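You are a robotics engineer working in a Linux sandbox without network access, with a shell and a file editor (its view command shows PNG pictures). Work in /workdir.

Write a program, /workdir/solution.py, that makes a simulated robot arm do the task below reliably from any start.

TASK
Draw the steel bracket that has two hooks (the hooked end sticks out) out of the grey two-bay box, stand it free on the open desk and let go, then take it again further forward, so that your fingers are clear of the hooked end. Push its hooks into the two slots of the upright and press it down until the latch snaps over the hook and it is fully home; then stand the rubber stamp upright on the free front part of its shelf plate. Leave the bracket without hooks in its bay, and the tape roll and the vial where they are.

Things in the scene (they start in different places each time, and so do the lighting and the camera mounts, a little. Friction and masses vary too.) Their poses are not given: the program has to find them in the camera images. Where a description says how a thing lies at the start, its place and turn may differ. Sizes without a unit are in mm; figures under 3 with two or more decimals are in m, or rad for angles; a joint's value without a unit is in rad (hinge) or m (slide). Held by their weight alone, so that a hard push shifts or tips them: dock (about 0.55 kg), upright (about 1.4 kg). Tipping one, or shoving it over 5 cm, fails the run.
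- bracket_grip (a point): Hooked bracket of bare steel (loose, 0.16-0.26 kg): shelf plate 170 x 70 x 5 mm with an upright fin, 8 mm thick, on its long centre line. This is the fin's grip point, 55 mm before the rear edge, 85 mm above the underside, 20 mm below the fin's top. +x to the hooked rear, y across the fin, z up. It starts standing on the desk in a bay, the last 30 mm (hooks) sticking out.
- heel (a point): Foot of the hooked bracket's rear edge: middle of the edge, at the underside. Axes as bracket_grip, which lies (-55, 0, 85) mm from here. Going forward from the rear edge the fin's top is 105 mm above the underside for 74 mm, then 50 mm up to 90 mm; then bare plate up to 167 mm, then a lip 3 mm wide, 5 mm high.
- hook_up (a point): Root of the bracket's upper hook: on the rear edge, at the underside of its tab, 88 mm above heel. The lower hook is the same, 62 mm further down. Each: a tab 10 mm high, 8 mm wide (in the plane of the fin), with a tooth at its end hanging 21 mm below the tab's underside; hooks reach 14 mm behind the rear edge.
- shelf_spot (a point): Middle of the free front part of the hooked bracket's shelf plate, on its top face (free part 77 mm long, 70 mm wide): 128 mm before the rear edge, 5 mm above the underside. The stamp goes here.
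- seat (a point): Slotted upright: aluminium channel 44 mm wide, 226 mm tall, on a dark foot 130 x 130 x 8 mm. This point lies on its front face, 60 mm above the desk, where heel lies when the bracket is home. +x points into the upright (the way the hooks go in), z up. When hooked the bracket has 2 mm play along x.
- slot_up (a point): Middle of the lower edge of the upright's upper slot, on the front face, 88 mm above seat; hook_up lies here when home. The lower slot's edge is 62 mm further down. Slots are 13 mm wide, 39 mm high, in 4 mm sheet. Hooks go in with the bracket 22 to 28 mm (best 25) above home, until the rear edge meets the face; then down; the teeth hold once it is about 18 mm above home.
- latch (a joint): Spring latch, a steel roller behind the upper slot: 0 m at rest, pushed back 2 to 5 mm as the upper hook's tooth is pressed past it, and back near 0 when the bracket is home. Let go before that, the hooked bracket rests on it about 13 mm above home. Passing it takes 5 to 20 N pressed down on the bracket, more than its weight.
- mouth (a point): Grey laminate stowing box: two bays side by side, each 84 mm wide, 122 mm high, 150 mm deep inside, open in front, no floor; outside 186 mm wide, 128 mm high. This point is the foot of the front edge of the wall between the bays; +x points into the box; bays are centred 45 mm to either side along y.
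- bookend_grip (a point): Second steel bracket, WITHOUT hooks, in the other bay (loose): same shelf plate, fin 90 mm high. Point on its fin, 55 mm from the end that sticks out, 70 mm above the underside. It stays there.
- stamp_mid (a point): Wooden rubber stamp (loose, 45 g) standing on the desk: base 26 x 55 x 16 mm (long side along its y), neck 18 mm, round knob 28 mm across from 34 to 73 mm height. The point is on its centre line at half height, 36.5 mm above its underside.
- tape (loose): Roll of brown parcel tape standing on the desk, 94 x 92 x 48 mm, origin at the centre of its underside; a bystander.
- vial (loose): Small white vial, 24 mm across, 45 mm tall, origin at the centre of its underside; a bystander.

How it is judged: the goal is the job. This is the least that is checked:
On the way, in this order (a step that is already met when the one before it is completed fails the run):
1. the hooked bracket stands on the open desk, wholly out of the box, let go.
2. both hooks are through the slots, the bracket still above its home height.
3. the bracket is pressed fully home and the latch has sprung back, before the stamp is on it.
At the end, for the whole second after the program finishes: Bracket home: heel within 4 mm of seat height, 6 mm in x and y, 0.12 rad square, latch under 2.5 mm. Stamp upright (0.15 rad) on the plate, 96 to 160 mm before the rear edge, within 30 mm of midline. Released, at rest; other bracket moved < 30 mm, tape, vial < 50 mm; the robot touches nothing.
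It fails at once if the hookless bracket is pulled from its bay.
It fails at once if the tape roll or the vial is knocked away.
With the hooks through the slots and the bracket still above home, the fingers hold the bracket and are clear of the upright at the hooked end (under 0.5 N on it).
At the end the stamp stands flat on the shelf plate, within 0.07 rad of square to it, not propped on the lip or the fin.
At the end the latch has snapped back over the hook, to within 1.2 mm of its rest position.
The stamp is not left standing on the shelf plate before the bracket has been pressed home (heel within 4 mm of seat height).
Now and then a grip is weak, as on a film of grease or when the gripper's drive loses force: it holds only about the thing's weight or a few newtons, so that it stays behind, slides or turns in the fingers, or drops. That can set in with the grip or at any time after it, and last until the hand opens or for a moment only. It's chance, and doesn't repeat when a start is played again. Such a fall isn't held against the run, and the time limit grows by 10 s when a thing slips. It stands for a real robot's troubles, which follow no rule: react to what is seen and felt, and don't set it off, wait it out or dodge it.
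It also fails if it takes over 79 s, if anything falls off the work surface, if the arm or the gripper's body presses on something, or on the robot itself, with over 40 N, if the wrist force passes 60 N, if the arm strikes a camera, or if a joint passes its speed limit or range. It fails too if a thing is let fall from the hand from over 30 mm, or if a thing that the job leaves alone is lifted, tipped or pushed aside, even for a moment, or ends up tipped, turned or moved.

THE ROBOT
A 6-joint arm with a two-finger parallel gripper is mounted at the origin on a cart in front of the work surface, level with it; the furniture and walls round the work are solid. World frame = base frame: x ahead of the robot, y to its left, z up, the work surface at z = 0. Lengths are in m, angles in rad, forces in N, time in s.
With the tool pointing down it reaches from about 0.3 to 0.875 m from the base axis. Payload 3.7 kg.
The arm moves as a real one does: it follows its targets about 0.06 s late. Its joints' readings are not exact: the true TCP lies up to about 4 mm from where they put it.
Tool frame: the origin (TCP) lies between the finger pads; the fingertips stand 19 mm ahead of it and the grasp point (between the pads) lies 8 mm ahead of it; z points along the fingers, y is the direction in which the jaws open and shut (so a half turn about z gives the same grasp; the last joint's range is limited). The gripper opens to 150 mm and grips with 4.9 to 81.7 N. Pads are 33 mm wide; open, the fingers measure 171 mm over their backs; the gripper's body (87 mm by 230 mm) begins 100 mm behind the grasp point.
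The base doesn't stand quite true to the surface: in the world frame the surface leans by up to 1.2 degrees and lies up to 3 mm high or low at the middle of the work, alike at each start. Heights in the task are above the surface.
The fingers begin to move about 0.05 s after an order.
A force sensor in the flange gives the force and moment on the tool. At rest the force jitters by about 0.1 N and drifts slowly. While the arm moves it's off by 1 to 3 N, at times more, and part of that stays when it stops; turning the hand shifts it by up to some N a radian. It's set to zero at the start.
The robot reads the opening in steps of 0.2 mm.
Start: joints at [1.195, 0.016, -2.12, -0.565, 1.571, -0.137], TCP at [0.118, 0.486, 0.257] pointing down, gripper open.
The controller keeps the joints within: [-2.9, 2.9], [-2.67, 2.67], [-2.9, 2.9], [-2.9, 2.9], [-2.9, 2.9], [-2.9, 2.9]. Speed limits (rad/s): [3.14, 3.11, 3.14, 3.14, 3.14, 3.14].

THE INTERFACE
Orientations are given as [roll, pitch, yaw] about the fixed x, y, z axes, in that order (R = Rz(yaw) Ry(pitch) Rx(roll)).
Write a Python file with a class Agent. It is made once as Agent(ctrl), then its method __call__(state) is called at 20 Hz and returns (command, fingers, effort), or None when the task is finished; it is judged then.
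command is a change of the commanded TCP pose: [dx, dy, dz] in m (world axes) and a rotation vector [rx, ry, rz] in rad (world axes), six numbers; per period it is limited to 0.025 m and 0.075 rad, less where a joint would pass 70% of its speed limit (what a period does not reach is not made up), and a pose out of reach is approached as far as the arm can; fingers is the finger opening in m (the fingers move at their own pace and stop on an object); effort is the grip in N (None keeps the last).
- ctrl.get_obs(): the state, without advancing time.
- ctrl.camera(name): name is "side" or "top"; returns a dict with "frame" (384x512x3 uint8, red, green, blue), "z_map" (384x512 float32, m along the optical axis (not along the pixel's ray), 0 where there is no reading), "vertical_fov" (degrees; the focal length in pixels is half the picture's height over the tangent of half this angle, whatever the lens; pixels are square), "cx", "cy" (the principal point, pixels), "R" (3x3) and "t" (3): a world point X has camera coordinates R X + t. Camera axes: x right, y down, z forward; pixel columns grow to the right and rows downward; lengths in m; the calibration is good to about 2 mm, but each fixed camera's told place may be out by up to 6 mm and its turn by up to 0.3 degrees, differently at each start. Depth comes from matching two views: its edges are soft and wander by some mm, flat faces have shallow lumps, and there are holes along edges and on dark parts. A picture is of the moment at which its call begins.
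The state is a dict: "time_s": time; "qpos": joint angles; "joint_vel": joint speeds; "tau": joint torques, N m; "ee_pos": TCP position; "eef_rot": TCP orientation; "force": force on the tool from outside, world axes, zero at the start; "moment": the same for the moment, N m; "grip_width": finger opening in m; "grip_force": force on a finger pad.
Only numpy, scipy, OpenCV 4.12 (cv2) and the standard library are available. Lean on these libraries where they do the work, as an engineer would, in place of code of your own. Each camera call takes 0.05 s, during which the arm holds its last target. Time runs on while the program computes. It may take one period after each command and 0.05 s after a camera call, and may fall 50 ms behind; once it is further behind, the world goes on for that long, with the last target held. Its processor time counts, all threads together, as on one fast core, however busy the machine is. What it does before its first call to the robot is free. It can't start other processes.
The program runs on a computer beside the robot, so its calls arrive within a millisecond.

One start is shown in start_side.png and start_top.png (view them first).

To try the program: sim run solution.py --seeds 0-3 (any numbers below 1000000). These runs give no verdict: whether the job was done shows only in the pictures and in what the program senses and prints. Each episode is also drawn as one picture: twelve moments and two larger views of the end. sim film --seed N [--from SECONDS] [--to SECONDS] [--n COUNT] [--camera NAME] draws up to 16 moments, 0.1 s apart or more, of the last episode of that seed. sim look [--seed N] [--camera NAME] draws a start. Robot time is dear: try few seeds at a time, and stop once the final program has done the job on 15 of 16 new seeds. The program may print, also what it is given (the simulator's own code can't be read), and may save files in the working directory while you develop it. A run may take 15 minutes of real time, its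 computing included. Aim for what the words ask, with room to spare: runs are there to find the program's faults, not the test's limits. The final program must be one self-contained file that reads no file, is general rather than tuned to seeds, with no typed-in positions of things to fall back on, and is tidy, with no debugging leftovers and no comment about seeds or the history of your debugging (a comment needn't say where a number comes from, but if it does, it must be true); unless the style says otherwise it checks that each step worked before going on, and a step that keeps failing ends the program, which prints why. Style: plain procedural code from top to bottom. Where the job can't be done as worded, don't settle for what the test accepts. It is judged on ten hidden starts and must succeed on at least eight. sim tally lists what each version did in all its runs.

View /workdir/start_side.png

View /workdir/start_top.png

```bash
cd /workdir; ls -la; sim --help; sim run --help; sim look --help; sim film --help; nproc; python3 -c "import numpy,scipy,cv2;print(numpy.__version__,scipy.__version__,cv2.__version__)"; python3 -c "import matplotlib"
```

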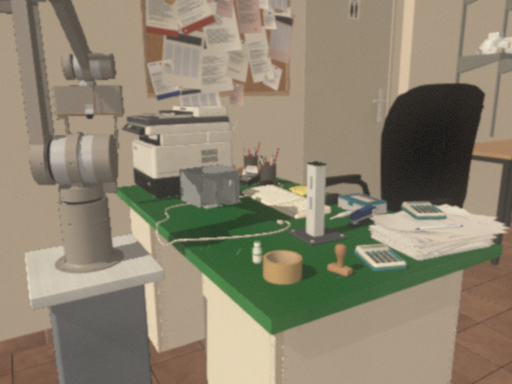

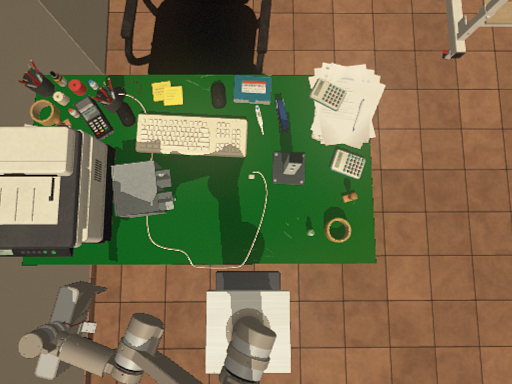

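```text
total 576
drwxr-xr-x  3 agent agent   4096 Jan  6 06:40 .
drwxr-xr-x 23 root  root    4096 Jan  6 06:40 ..
drwxr-xr-x  2 agent agent   4096 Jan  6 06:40 pics
-rw-r--r--  1 agent agent 279936 Jan  1  1970 start_side.png
-rw-r--r--  1 agent agent 292131 Jan  1  1970 start_top.png
usage: sim [-h] {run,look,film,tally} ...

positional arguments:
  {run,look,film,tally}

options:
  -h, --help            show this help message and exit
usage: sim run [-h] [--seeds SEEDS] [--film] program

positional arguments:
  program

options:
  -h, --help     show this help message and exit
  --seeds SEEDS
  --film
usage: sim look [-h] [--seed SEED] [--camera CAMERA]

options:
  -h, --help       show this help message and exit
  --seed SEED
  --camera CAMERA
usage: sim film [-h] [--seed SEED] [--from START] [--to STOP] [--n N]
                [--camera CAMERA]

options:
  -h, --help       show this help message and exit
  --seed SEED
  --from START
  --to STOP
  --n N
  --camera CAMERA
4
2.3.5 1.16.1 4.12.0
Traceback (most recent call last):
  File "<string>", line 1, in <module>
    import matplotlib
ModuleNotFoundError: No module named 'matplotlib'
```

```bash
cd /workdir; mkdir -p d; cat > grab.py <<'E'
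import numpy as np, pickle, time, os, glob
class Agent:
    def __init__(s, ctrl): s.c=ctrl
    def __call__(s, st):
        o={'st':st,'top':[s.c.camera('top') for i in range(4)],'side':[s.c.camera('side') for i in range(4)]}
        n=len(glob.glob('/workdir/d/g*.pkl'))
        fn='/workdir/d/g_%d.pkl'%(time.time()*1000)
        pickle.dump(o,open(fn,'wb'))
        print(fn,st)
        for k in('top','side'):
            print({a:b for a,b in o[k][0].items() if a not in('frame','z_map')})
        return None
E
time sim run grab.py --seeds 0-5; ls d pics; sim tally
```

```text
seed 0: ran (1.7 s)
  peaks (forces smoothed over 0.04 s; joint_speed as a share of its limit): {'wrist_N': 0.03, 'joint_speed': 0.0}
  printed:
    /workdir/d/g_1799217633939.pkl {'time_s': 0.0, 'qpos': array([ 1.19519019,  0.01639873, -2.11960219, -0.5642688 ,  1.5708051 ,
           -0.13683233]), 'joint_vel': array([ 1.55780676e-03, -8.07093590e-04, -3.15062805e-03, -5.26683410e-04,
           -2.65846649e-03, -9.80083653e-05]), 'tau': array([-1.22668667e-01, -1.73316852e+01,  1.82026055e+01, -4.77207129e+00,
           -1.68047773e-02,  4.49395085e-03]), 'ee_pos': array([0.11818826, 0.48566894, 0.25718422]), 'eef_rot': array([-3.14145631e+00,  9.25843322e-04,  1.33202258e+00]), 'force': array([0., 0., 0.]), 'moment': array([-7.20445265e-05, -1.01368950e-03,  6.13191323e-04]), 'grip_force': 0.0, 'grip_width': 0.149947}
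    {'vertical_fov': 56.180359256038464, 'cx': 251.15806473004076, 'cy': 191.27579528321567, 'R': array([[ 2.65784474e-03, -9.99995795e-01,  1.16018783e-03],
           [-9.92864484e-01, -2.77720404e-03, -1.19215789e-01],
           [ 1.19218510e-01, -8.35052233e-04, -9.92867690e-01]]), 't': array([0.01858458, 0.52781986, 1.36097939])}
    {'vertical_fov': 49.46401912460688, 'cx': 251.85199498911416, 'cy': 191.66672090234445, 'R': array([[ 0.85208028, -0.52258939, -0.02931785],
           [-0.15210607, -0.19363464, -0.96921069],
           [ 0.50082227,  0.83030474, -0.24448128]]), 't': array([-0.42889009,  0.18184988,  1.09486188])}
seed 1: ran (1.7 s)
  peaks (forces smoothed over 0.04 s; joint_speed as a share of its limit): {'wrist_N': 0.03, 'joint_speed': 0.0}
  printed:
    /workdir/d/g_1799217633886.pkl {'time_s': 0.0, 'qpos': array([ 1.19520515,  0.01641244, -2.11962305, -0.56428369,  1.57080933,
           -0.13679277]), 'joint_vel': array([-0.00072504,  0.00080216, -0.00266374,  0.00070985,  0.00369399,
            0.00278242]), 'tau': array([-1.20200527e-01, -1.73466100e+01,  1.82082386e+01, -4.77038103e+00,
           -4.22768526e-03,  1.05402188e-02]), 'ee_pos': array([0.11817799, 0.48566605, 0.2571704 ]), 'eef_rot': array([-3.14144948e+00,  9.44768704e-04,  1.33199798e+00]), 'force': array([0., 0., 0.]), 'moment': array([0.01174924, 0.00783237, 0.00442724]), 'grip_force': 0.0, 'grip_width': 0.149947}
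    {'vertical_fov': 56.180359256038464, 'cx': 251.15806473004076, 'cy': 191.27579528321567, 'R': array([[-0.01919075, -0.99980779,  0.00401346],
           [-0.99531659,  0.01872384, -0.09483825],
           [ 0.09474487, -0.00581468, -0.9954846 ]]), 't': array([0.01177732, 0.49329617, 1.36913122])}
    {'vertical_fov': 49.46401912460688, 'cx': 251.85199498911416, 'cy': 191.66672090234445, 'R': array([[ 0.85706513, -0.51493635, -0.01673047],
           [-0.15638627, -0.22907528, -0.9607642 ],
           [ 0.49089988,  0.82605391, -0.27686141]]), 't': array([-0.43740971,  0.16471597,  1.09618802])}
seed 2: ran (1.7 s)
  peaks (forces smoothed over 0.04 s; joint_speed as a share of its limit): {'wrist_N': 0.03, 'joint_speed': 0.0}
  printed:
    /workdir/d/g_1799217634452.pkl {'time_s': 0.0, 'qpos': array([ 1.19522528,  0.01641295, -2.11961343, -0.5642702 ,  1.57079306,
           -0.13678077]), 'joint_vel': array([-0.00113671, -0.00125894,  0.00225454,  0.00203832,  0.00209441,
           -0.00252539]), 'tau': array([-1.22627780e-01, -1.73566426e+01,  1.82021607e+01, -4.77229818e+00,
           -1.57720293e-02, -8.25724364e-03]), 'ee_pos': array([0.11817237, 0.48566752, 0.25717198]), 'eef_rot': array([-3.14146501e+00,  9.51334470e-04,  1.33200611e+00]), 'force': array([0., 0., 0.]), 'moment': array([-0.00018036,  0.00170691,  0.00128717]), 'grip_force': 0.0, 'grip_width': 0.149947}
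    {'vertical_fov': 56.180359256038464, 'cx': 251.15806473004076, 'cy': 191.27579528321567, 'R': array([[-0.02930385, -0.99954597, -0.0070097 ],
           [-0.99286323,  0.02991753, -0.11544501],
           [ 0.11560231,  0.00357669, -0.99328914]]), 't': array([0.02323307, 0.51148977, 1.38875574])}
    {'vertical_fov': 49.46401912460688, 'cx': 251.85199498911416, 'cy': 191.66672090234445, 'R': array([[ 0.86073038, -0.50842999, -0.02534088],
           [-0.14461641, -0.19648838, -0.96978266],
           [ 0.4880874 ,  0.83838611, -0.24265084]]), 't': array([-0.4329147 ,  0.20098339,  1.09430385])}
seed 3: ran (1.7 s)
  peaks (forces smoothed over 0.04 s; joint_speed as a share of its limit): {'wrist_N': 0.03, 'joint_speed': 0.0}
  printed:
    /workdir/d/g_1799217634064.pkl {'time_s': 0.0, 'qpos': array([ 1.19521077,  0.01641026, -2.11962837, -0.5642719 ,  1.57082946,
           -0.13680065]), 'joint_vel': array([-0.00168037,  0.00186963,  0.00051654,  0.00269545, -0.00055803,
           -0.00175015]), 'tau': array([-1.32153796e-01, -1.73734984e+01,  1.81995966e+01, -4.75952915e+00,
           -1.04011767e-02, -1.69088112e-03]), 'ee_pos': array([0.11816849, 0.48566368, 0.25716638]), 'eef_rot': array([-3.14142749e+00,  9.56817393e-04,  1.33201149e+00]), 'force': array([0., 0., 0.]), 'moment': array([-0.00924952,  0.00144873,  0.00705114]), 'grip_force': 0.0, 'grip_width': 0.149947}
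    {'vertical_fov': 56.180359256038464, 'cx': 251.15806473004076, 'cy': 191.27579528321567, 'R': array([[-0.01248024, -0.99991112, -0.00468976],
           [-0.99468522,  0.01289413, -0.10215211],
           [ 0.1022035 ,  0.00338995, -0.99475774]]), 't': array([0.01378572, 0.50765697, 1.38881075])}
    {'vertical_fov': 49.46401912460688, 'cx': 251.85199498911416, 'cy': 191.66672090234445, 'R': array([[ 0.86018351, -0.50945063,  0.0233322 ],
           [-0.11409123, -0.2368257 , -0.96482992],
           [ 0.49705888,  0.82726878, -0.26183741]]), 't': array([-0.43731702,  0.15226659,  1.10458479])}
seed 4: ran (1.7 s)
  peaks (forces smoothed over 0.04 s; joint_speed as a share of its limit): {'wrist_N': 0.03, 'joint_speed': 0.0}
  printed:
    /workdir/d/g_1799217643290.pkl {'time_s': 0.0, 'qpos': array([ 1.19520867,  0.01641307, -2.11961765, -0.5642599 ,  1.57081245,
           -0.13680167]), 'joint_vel': array([-0.00045378,  0.00100194, -0.00078371, -0.0006263 , -0.00142954,
            0.00068725]), 'tau': array([-1.24612689e-01, -1.73654735e+01,  1.81995456e+01, -4.76778467e+00,
           -2.59507323e-02, -6.28695964e-03]), 'ee_pos': array([0.11817414, 0.48566322, 0.25716768]), 'eef_rot': array([-3.14144378e+00,  9.63186174e-04,  1.33201040e+00]), 'force': array([0., 0., 0.]), 'moment': array([ 0.00164079, -0.00306883,  0.01436062]), 'grip_force': 0.0, 'grip_width': 0.149947}
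    {'vertical_fov': 56.180359256038464, 'cx': 251.15806473004076, 'cy': 191.27579528321567, 'R': array([[-0.03272367, -0.99945585,  0.00414388],
           [-0.99209801,  0.03197975, -0.12132117],
           [ 0.12112264, -0.00808121, -0.99260466]]), 't': array([0.01477719, 0.53111652, 1.35188882])}
    {'vertical_fov': 49.46401912460688, 'cx': 251.85199498911416, 'cy': 191.66672090234445, 'R': array([[ 0.85333031, -0.52117448,  0.01430171],
           [-0.1207904 , -0.22430858, -0.96700328],
           [ 0.50718543,  0.8234457 , -0.25436219]]), 't': array([-0.44882246,  0.17723545,  1.09003774])}
seed 5: ran (1.7 s)
  peaks (forces smoothed over 0.04 s; joint_speed as a share of its limit): {'wrist_N': 0.03, 'joint_speed': 0.0}
  printed:
    /workdir/d/g_1799217643419.pkl {'time_s': 0.0, 'qpos': array([ 1.1952119 ,  0.01639721, -2.11962154, -0.56429471,  1.57081529,
           -0.13682046]), 'joint_vel': array([ 0.00080405,  0.00370422, -0.00145415, -0.00209918,  0.00111155,
           -0.00014991]), 'tau': array([-1.23486885e-01, -1.73863336e+01,  1.81881456e+01, -4.76253880e+00,
           -2.90054939e-02,  5.24014679e-03]), 'ee_pos': array([0.11817466, 0.48567091, 0.25718102]), 'eef_rot': array([-3.14144733e+00,  9.16455803e-04,  1.33203242e+00]), 'force': array([0., 0., 0.]), 'moment': array([-0.01382052, -0.00486083, -0.00117908]), 'grip_force': 0.0, 'grip_width': 0.149947}
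    {'vertical_fov': 56.180359256038464, 'cx': 251.15806473004076, 'cy': 191.27579528321567, 'R': array([[-1.97558283e-02, -9.99804504e-01,  8.13428706e-04],
           [-9.91722697e-01,  1.94928819e-02, -1.26909889e-01],
           [ 1.26869222e-01, -3.31390568e-03, -9.91913917e-01]]), 't': array([0.01438357, 0.51762573, 1.38195443])}
    {'vertical_fov': 49.46401912460688, 'cx': 251.85199498911416, 'cy': 191.66672090234445, 'R': array([[ 0.87026154, -0.49183001, -0.02735136],
           [-0.14585012, -0.20424086, -0.96799453],
           [ 0.4705025 ,  0.84639761, -0.24947643]]), 't': array([-0.42035491,  0.18234493,  1.10314397])}
6 run
d:
g_1799217633886.pkl
g_1799217633939.pkl
g_1799217634064.pkl
g_1799217634452.pkl
g_1799217643290.pkl
g_1799217643419.pkl

pics:
version 1, grab.py: 6 runs, on seeds 0-5; peak wrist force 0 N, highest fall 0 mm, largest shift of a thing to be left alone 0 mm
The program as it stands hasn't run.

real	0m21.844s
user	0m0.034s
sys	0m0.005s
```

```bash
cd /workdir; cd d; mv g_1799217633939.pkl g0.pkl; mv g_1799217633886.pkl g1.pkl; mv g_1799217634452.pkl g2.pkl; mv g_1799217634064.pkl g3.pkl; mv g_1799217643290.pkl g4.pkl; mv g_1799217643419.pkl g5.pkl; cd ..
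cat > v.py <<'E'
import pickle,numpy as np,cv2
T=[];S=[]
for i in range(6):
    o=pickle.load(open(f'd/g{i}.pkl','rb'))
    T.append(cv2.resize(o['top'][0]['frame'][70:280,80:400],None,fx=2.5,fy=2.5,interpolation=cv2.INTER_CUBIC))
    S.append(cv2.resize(o['side'][0]['frame'][130:320,140:440],None,fx=2.7,fy=2.7,interpolation=cv2.INTER_CUBIC))
for n,L in(('T',T),('S',S)):
    cv2.imwrite(f'd/{n}.png',np.vstack([np.hstack(L[i:i+2]) for i in(0,2,4)])[...,::-1])
E
python3 v.py
```

View /workdir/d/T.png

View /workdir/d/S.png

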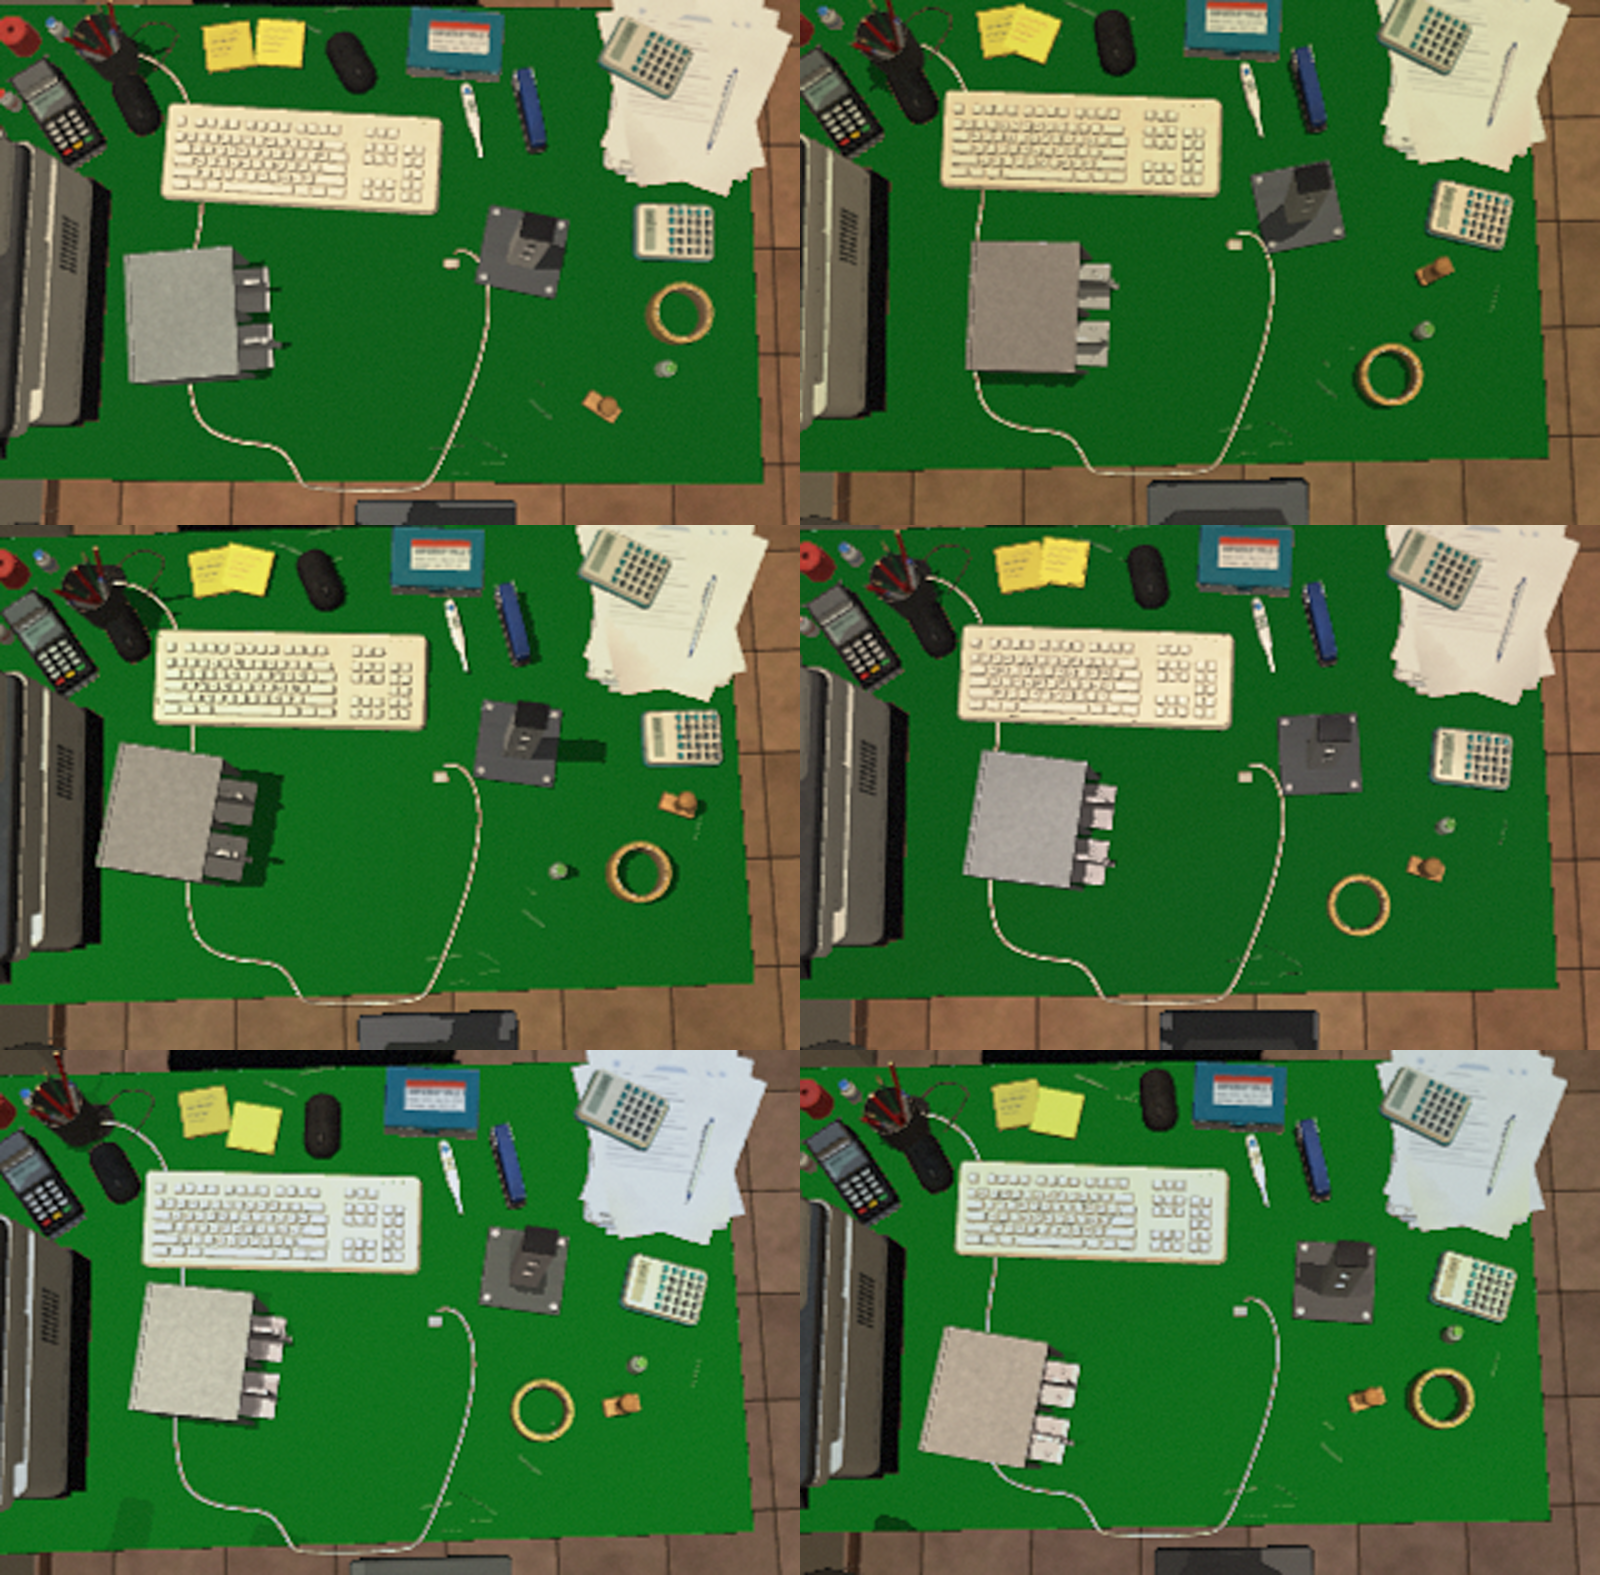

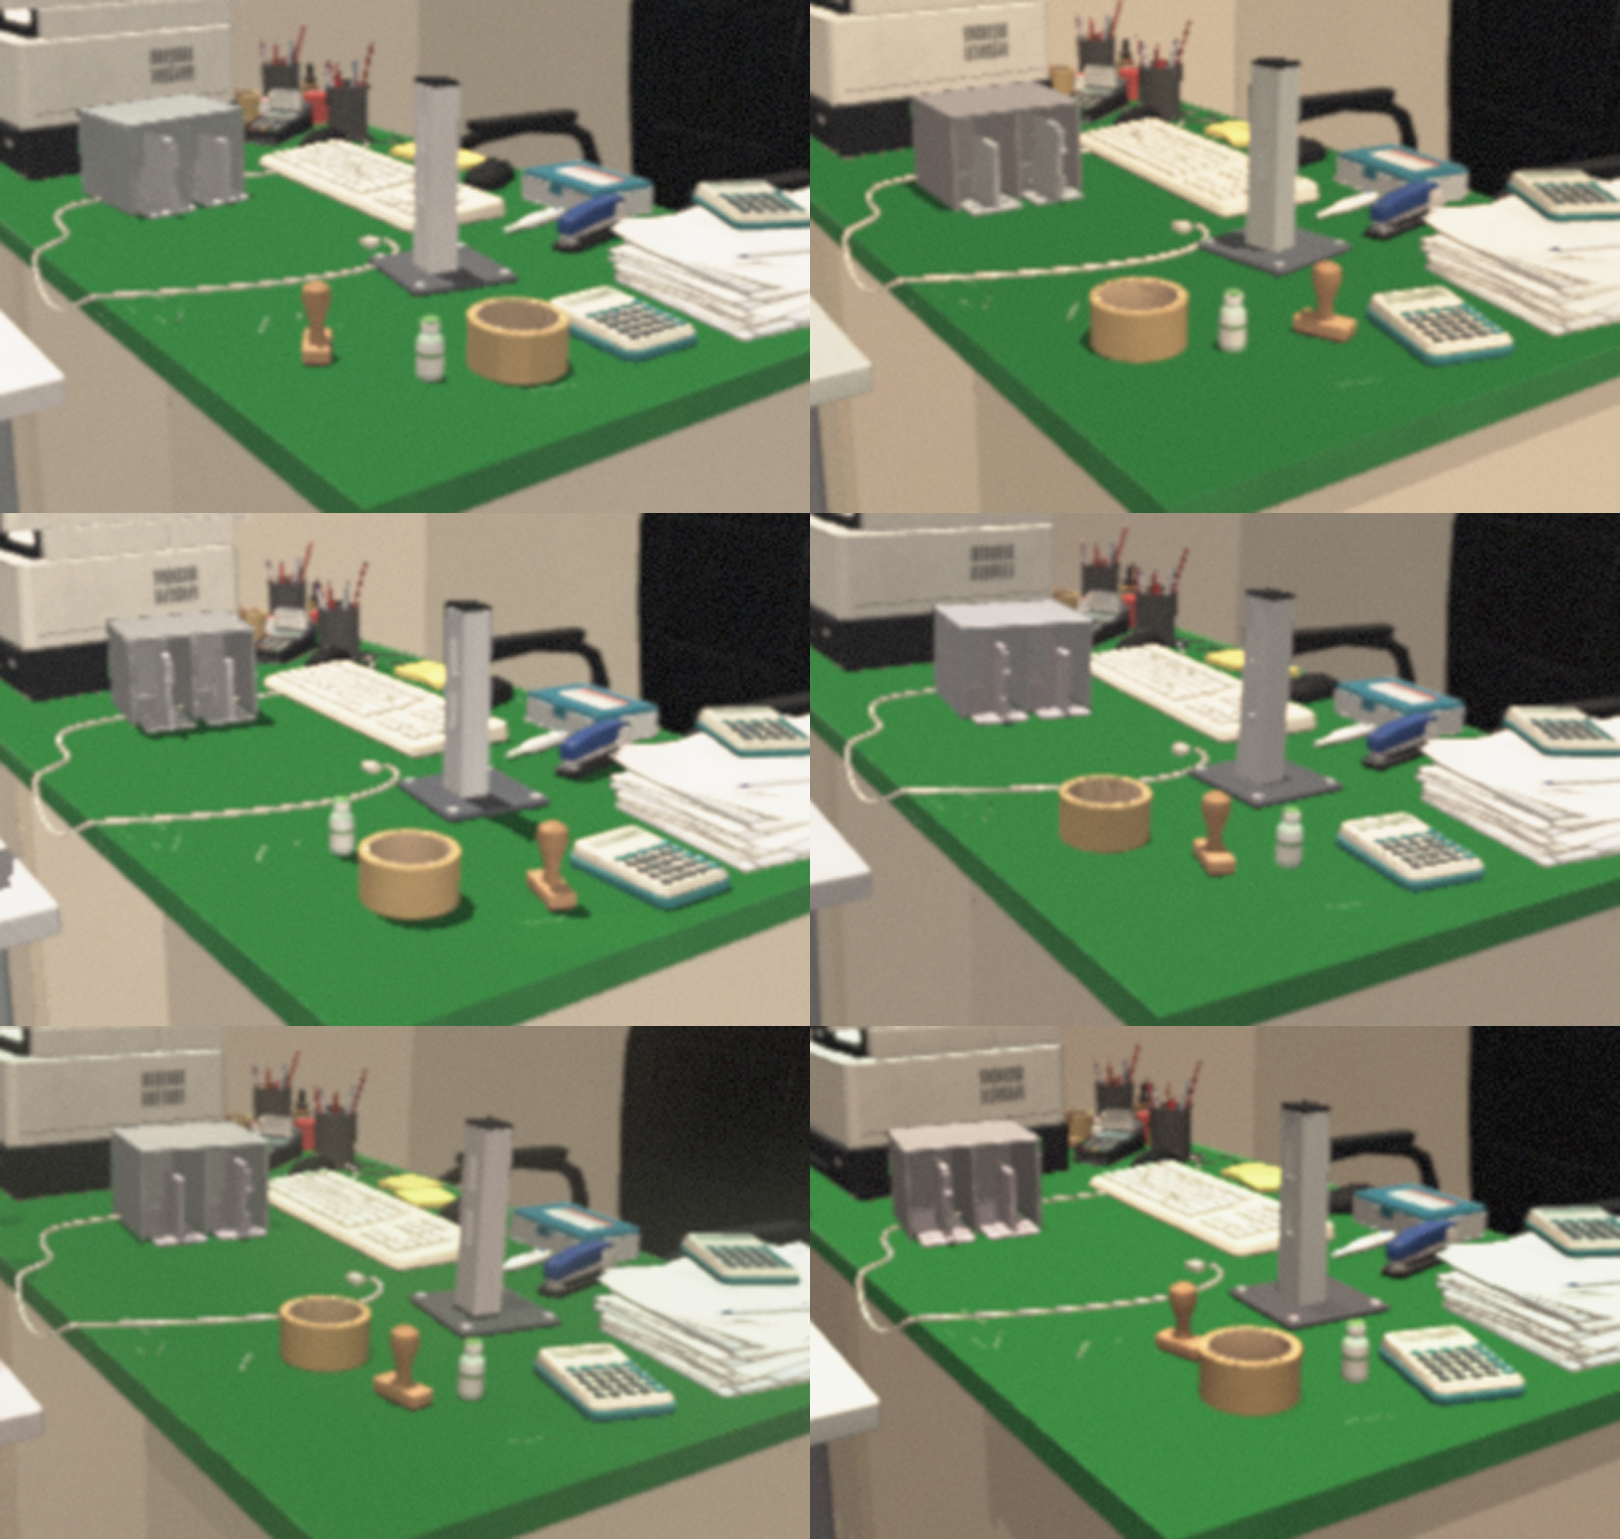

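```bash
cd /workdir; cat > lib.py <<'E'
import pickle,numpy as np,cv2
def load(i): return pickle.load(open(f'd/g{i}.pkl','rb'))
def cloud(c,z=None):
    z=c['z_map'] if z is None else z
    f=192/np.tan(np.radians(c['vertical_fov'])/2)
    v,u=np.mgrid[:384,:512]
    P=np.stack([(u-c['cx'])/f*z,(v-c['cy'])/f*z,z],-1)
    return (P-c['t'])@c['R']
def cm(h,lo,hi,ok):
    im=cv2.applyColorMap(np.clip((h-lo)/(hi-lo)*255,0,255).astype(np.uint8),cv2.COLORMAP_TURBO); im[~ok]=0; return im
def up(im,k,i=cv2.INTER_NEAREST): return cv2.resize(im,None,fx=k,fy=k,interpolation=i)
E
cat > v.py <<'E'
from lib import *
o=load(0)
c=o['top'][0];P=cloud(c);ok=c['z_map']>0
a=up(cm(P[...,2],-.01,.24,ok)[120:280,100:400],5)
b=up(cm(P[...,2],-.015,.015,ok)[120:280,100:400],5)
cv2.imwrite('d/T.png',np.vstack([a,b]))
c=o['side'][0];P=cloud(c);ok=c['z_map']>0
a=up(cm(P[...,1],-.5,.5,ok)[140:300,140:440],5)
b=up(cm(P[...,2],-.015,.015,ok)[140:300,140:440],5)
cv2.imwrite('d/S.png',np.vstack([a,b]))
for k in('top','side'):
    Z=np.array([c['z_map'] for c in o[k]]); m=(Z>0).all(0)[180:260,200:300]
    print(k,np.median(Z.std(0)[180:260,200:300][m]), np.array([c['frame'] for c in o[k]]).std(0).mean(), -o[k][0]['R'].T@o[k][0]['t'])
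E
python3 v.py
```

View /workdir/d/T.png

View /workdir/d/S.png

```text
top 0.0024549249 1.0580001017923526 [0.36175026 0.02118685 1.41417536]
side 0.003678167 1.2026526483891158 [-0.15522195 -1.09798998  0.43134994]
```

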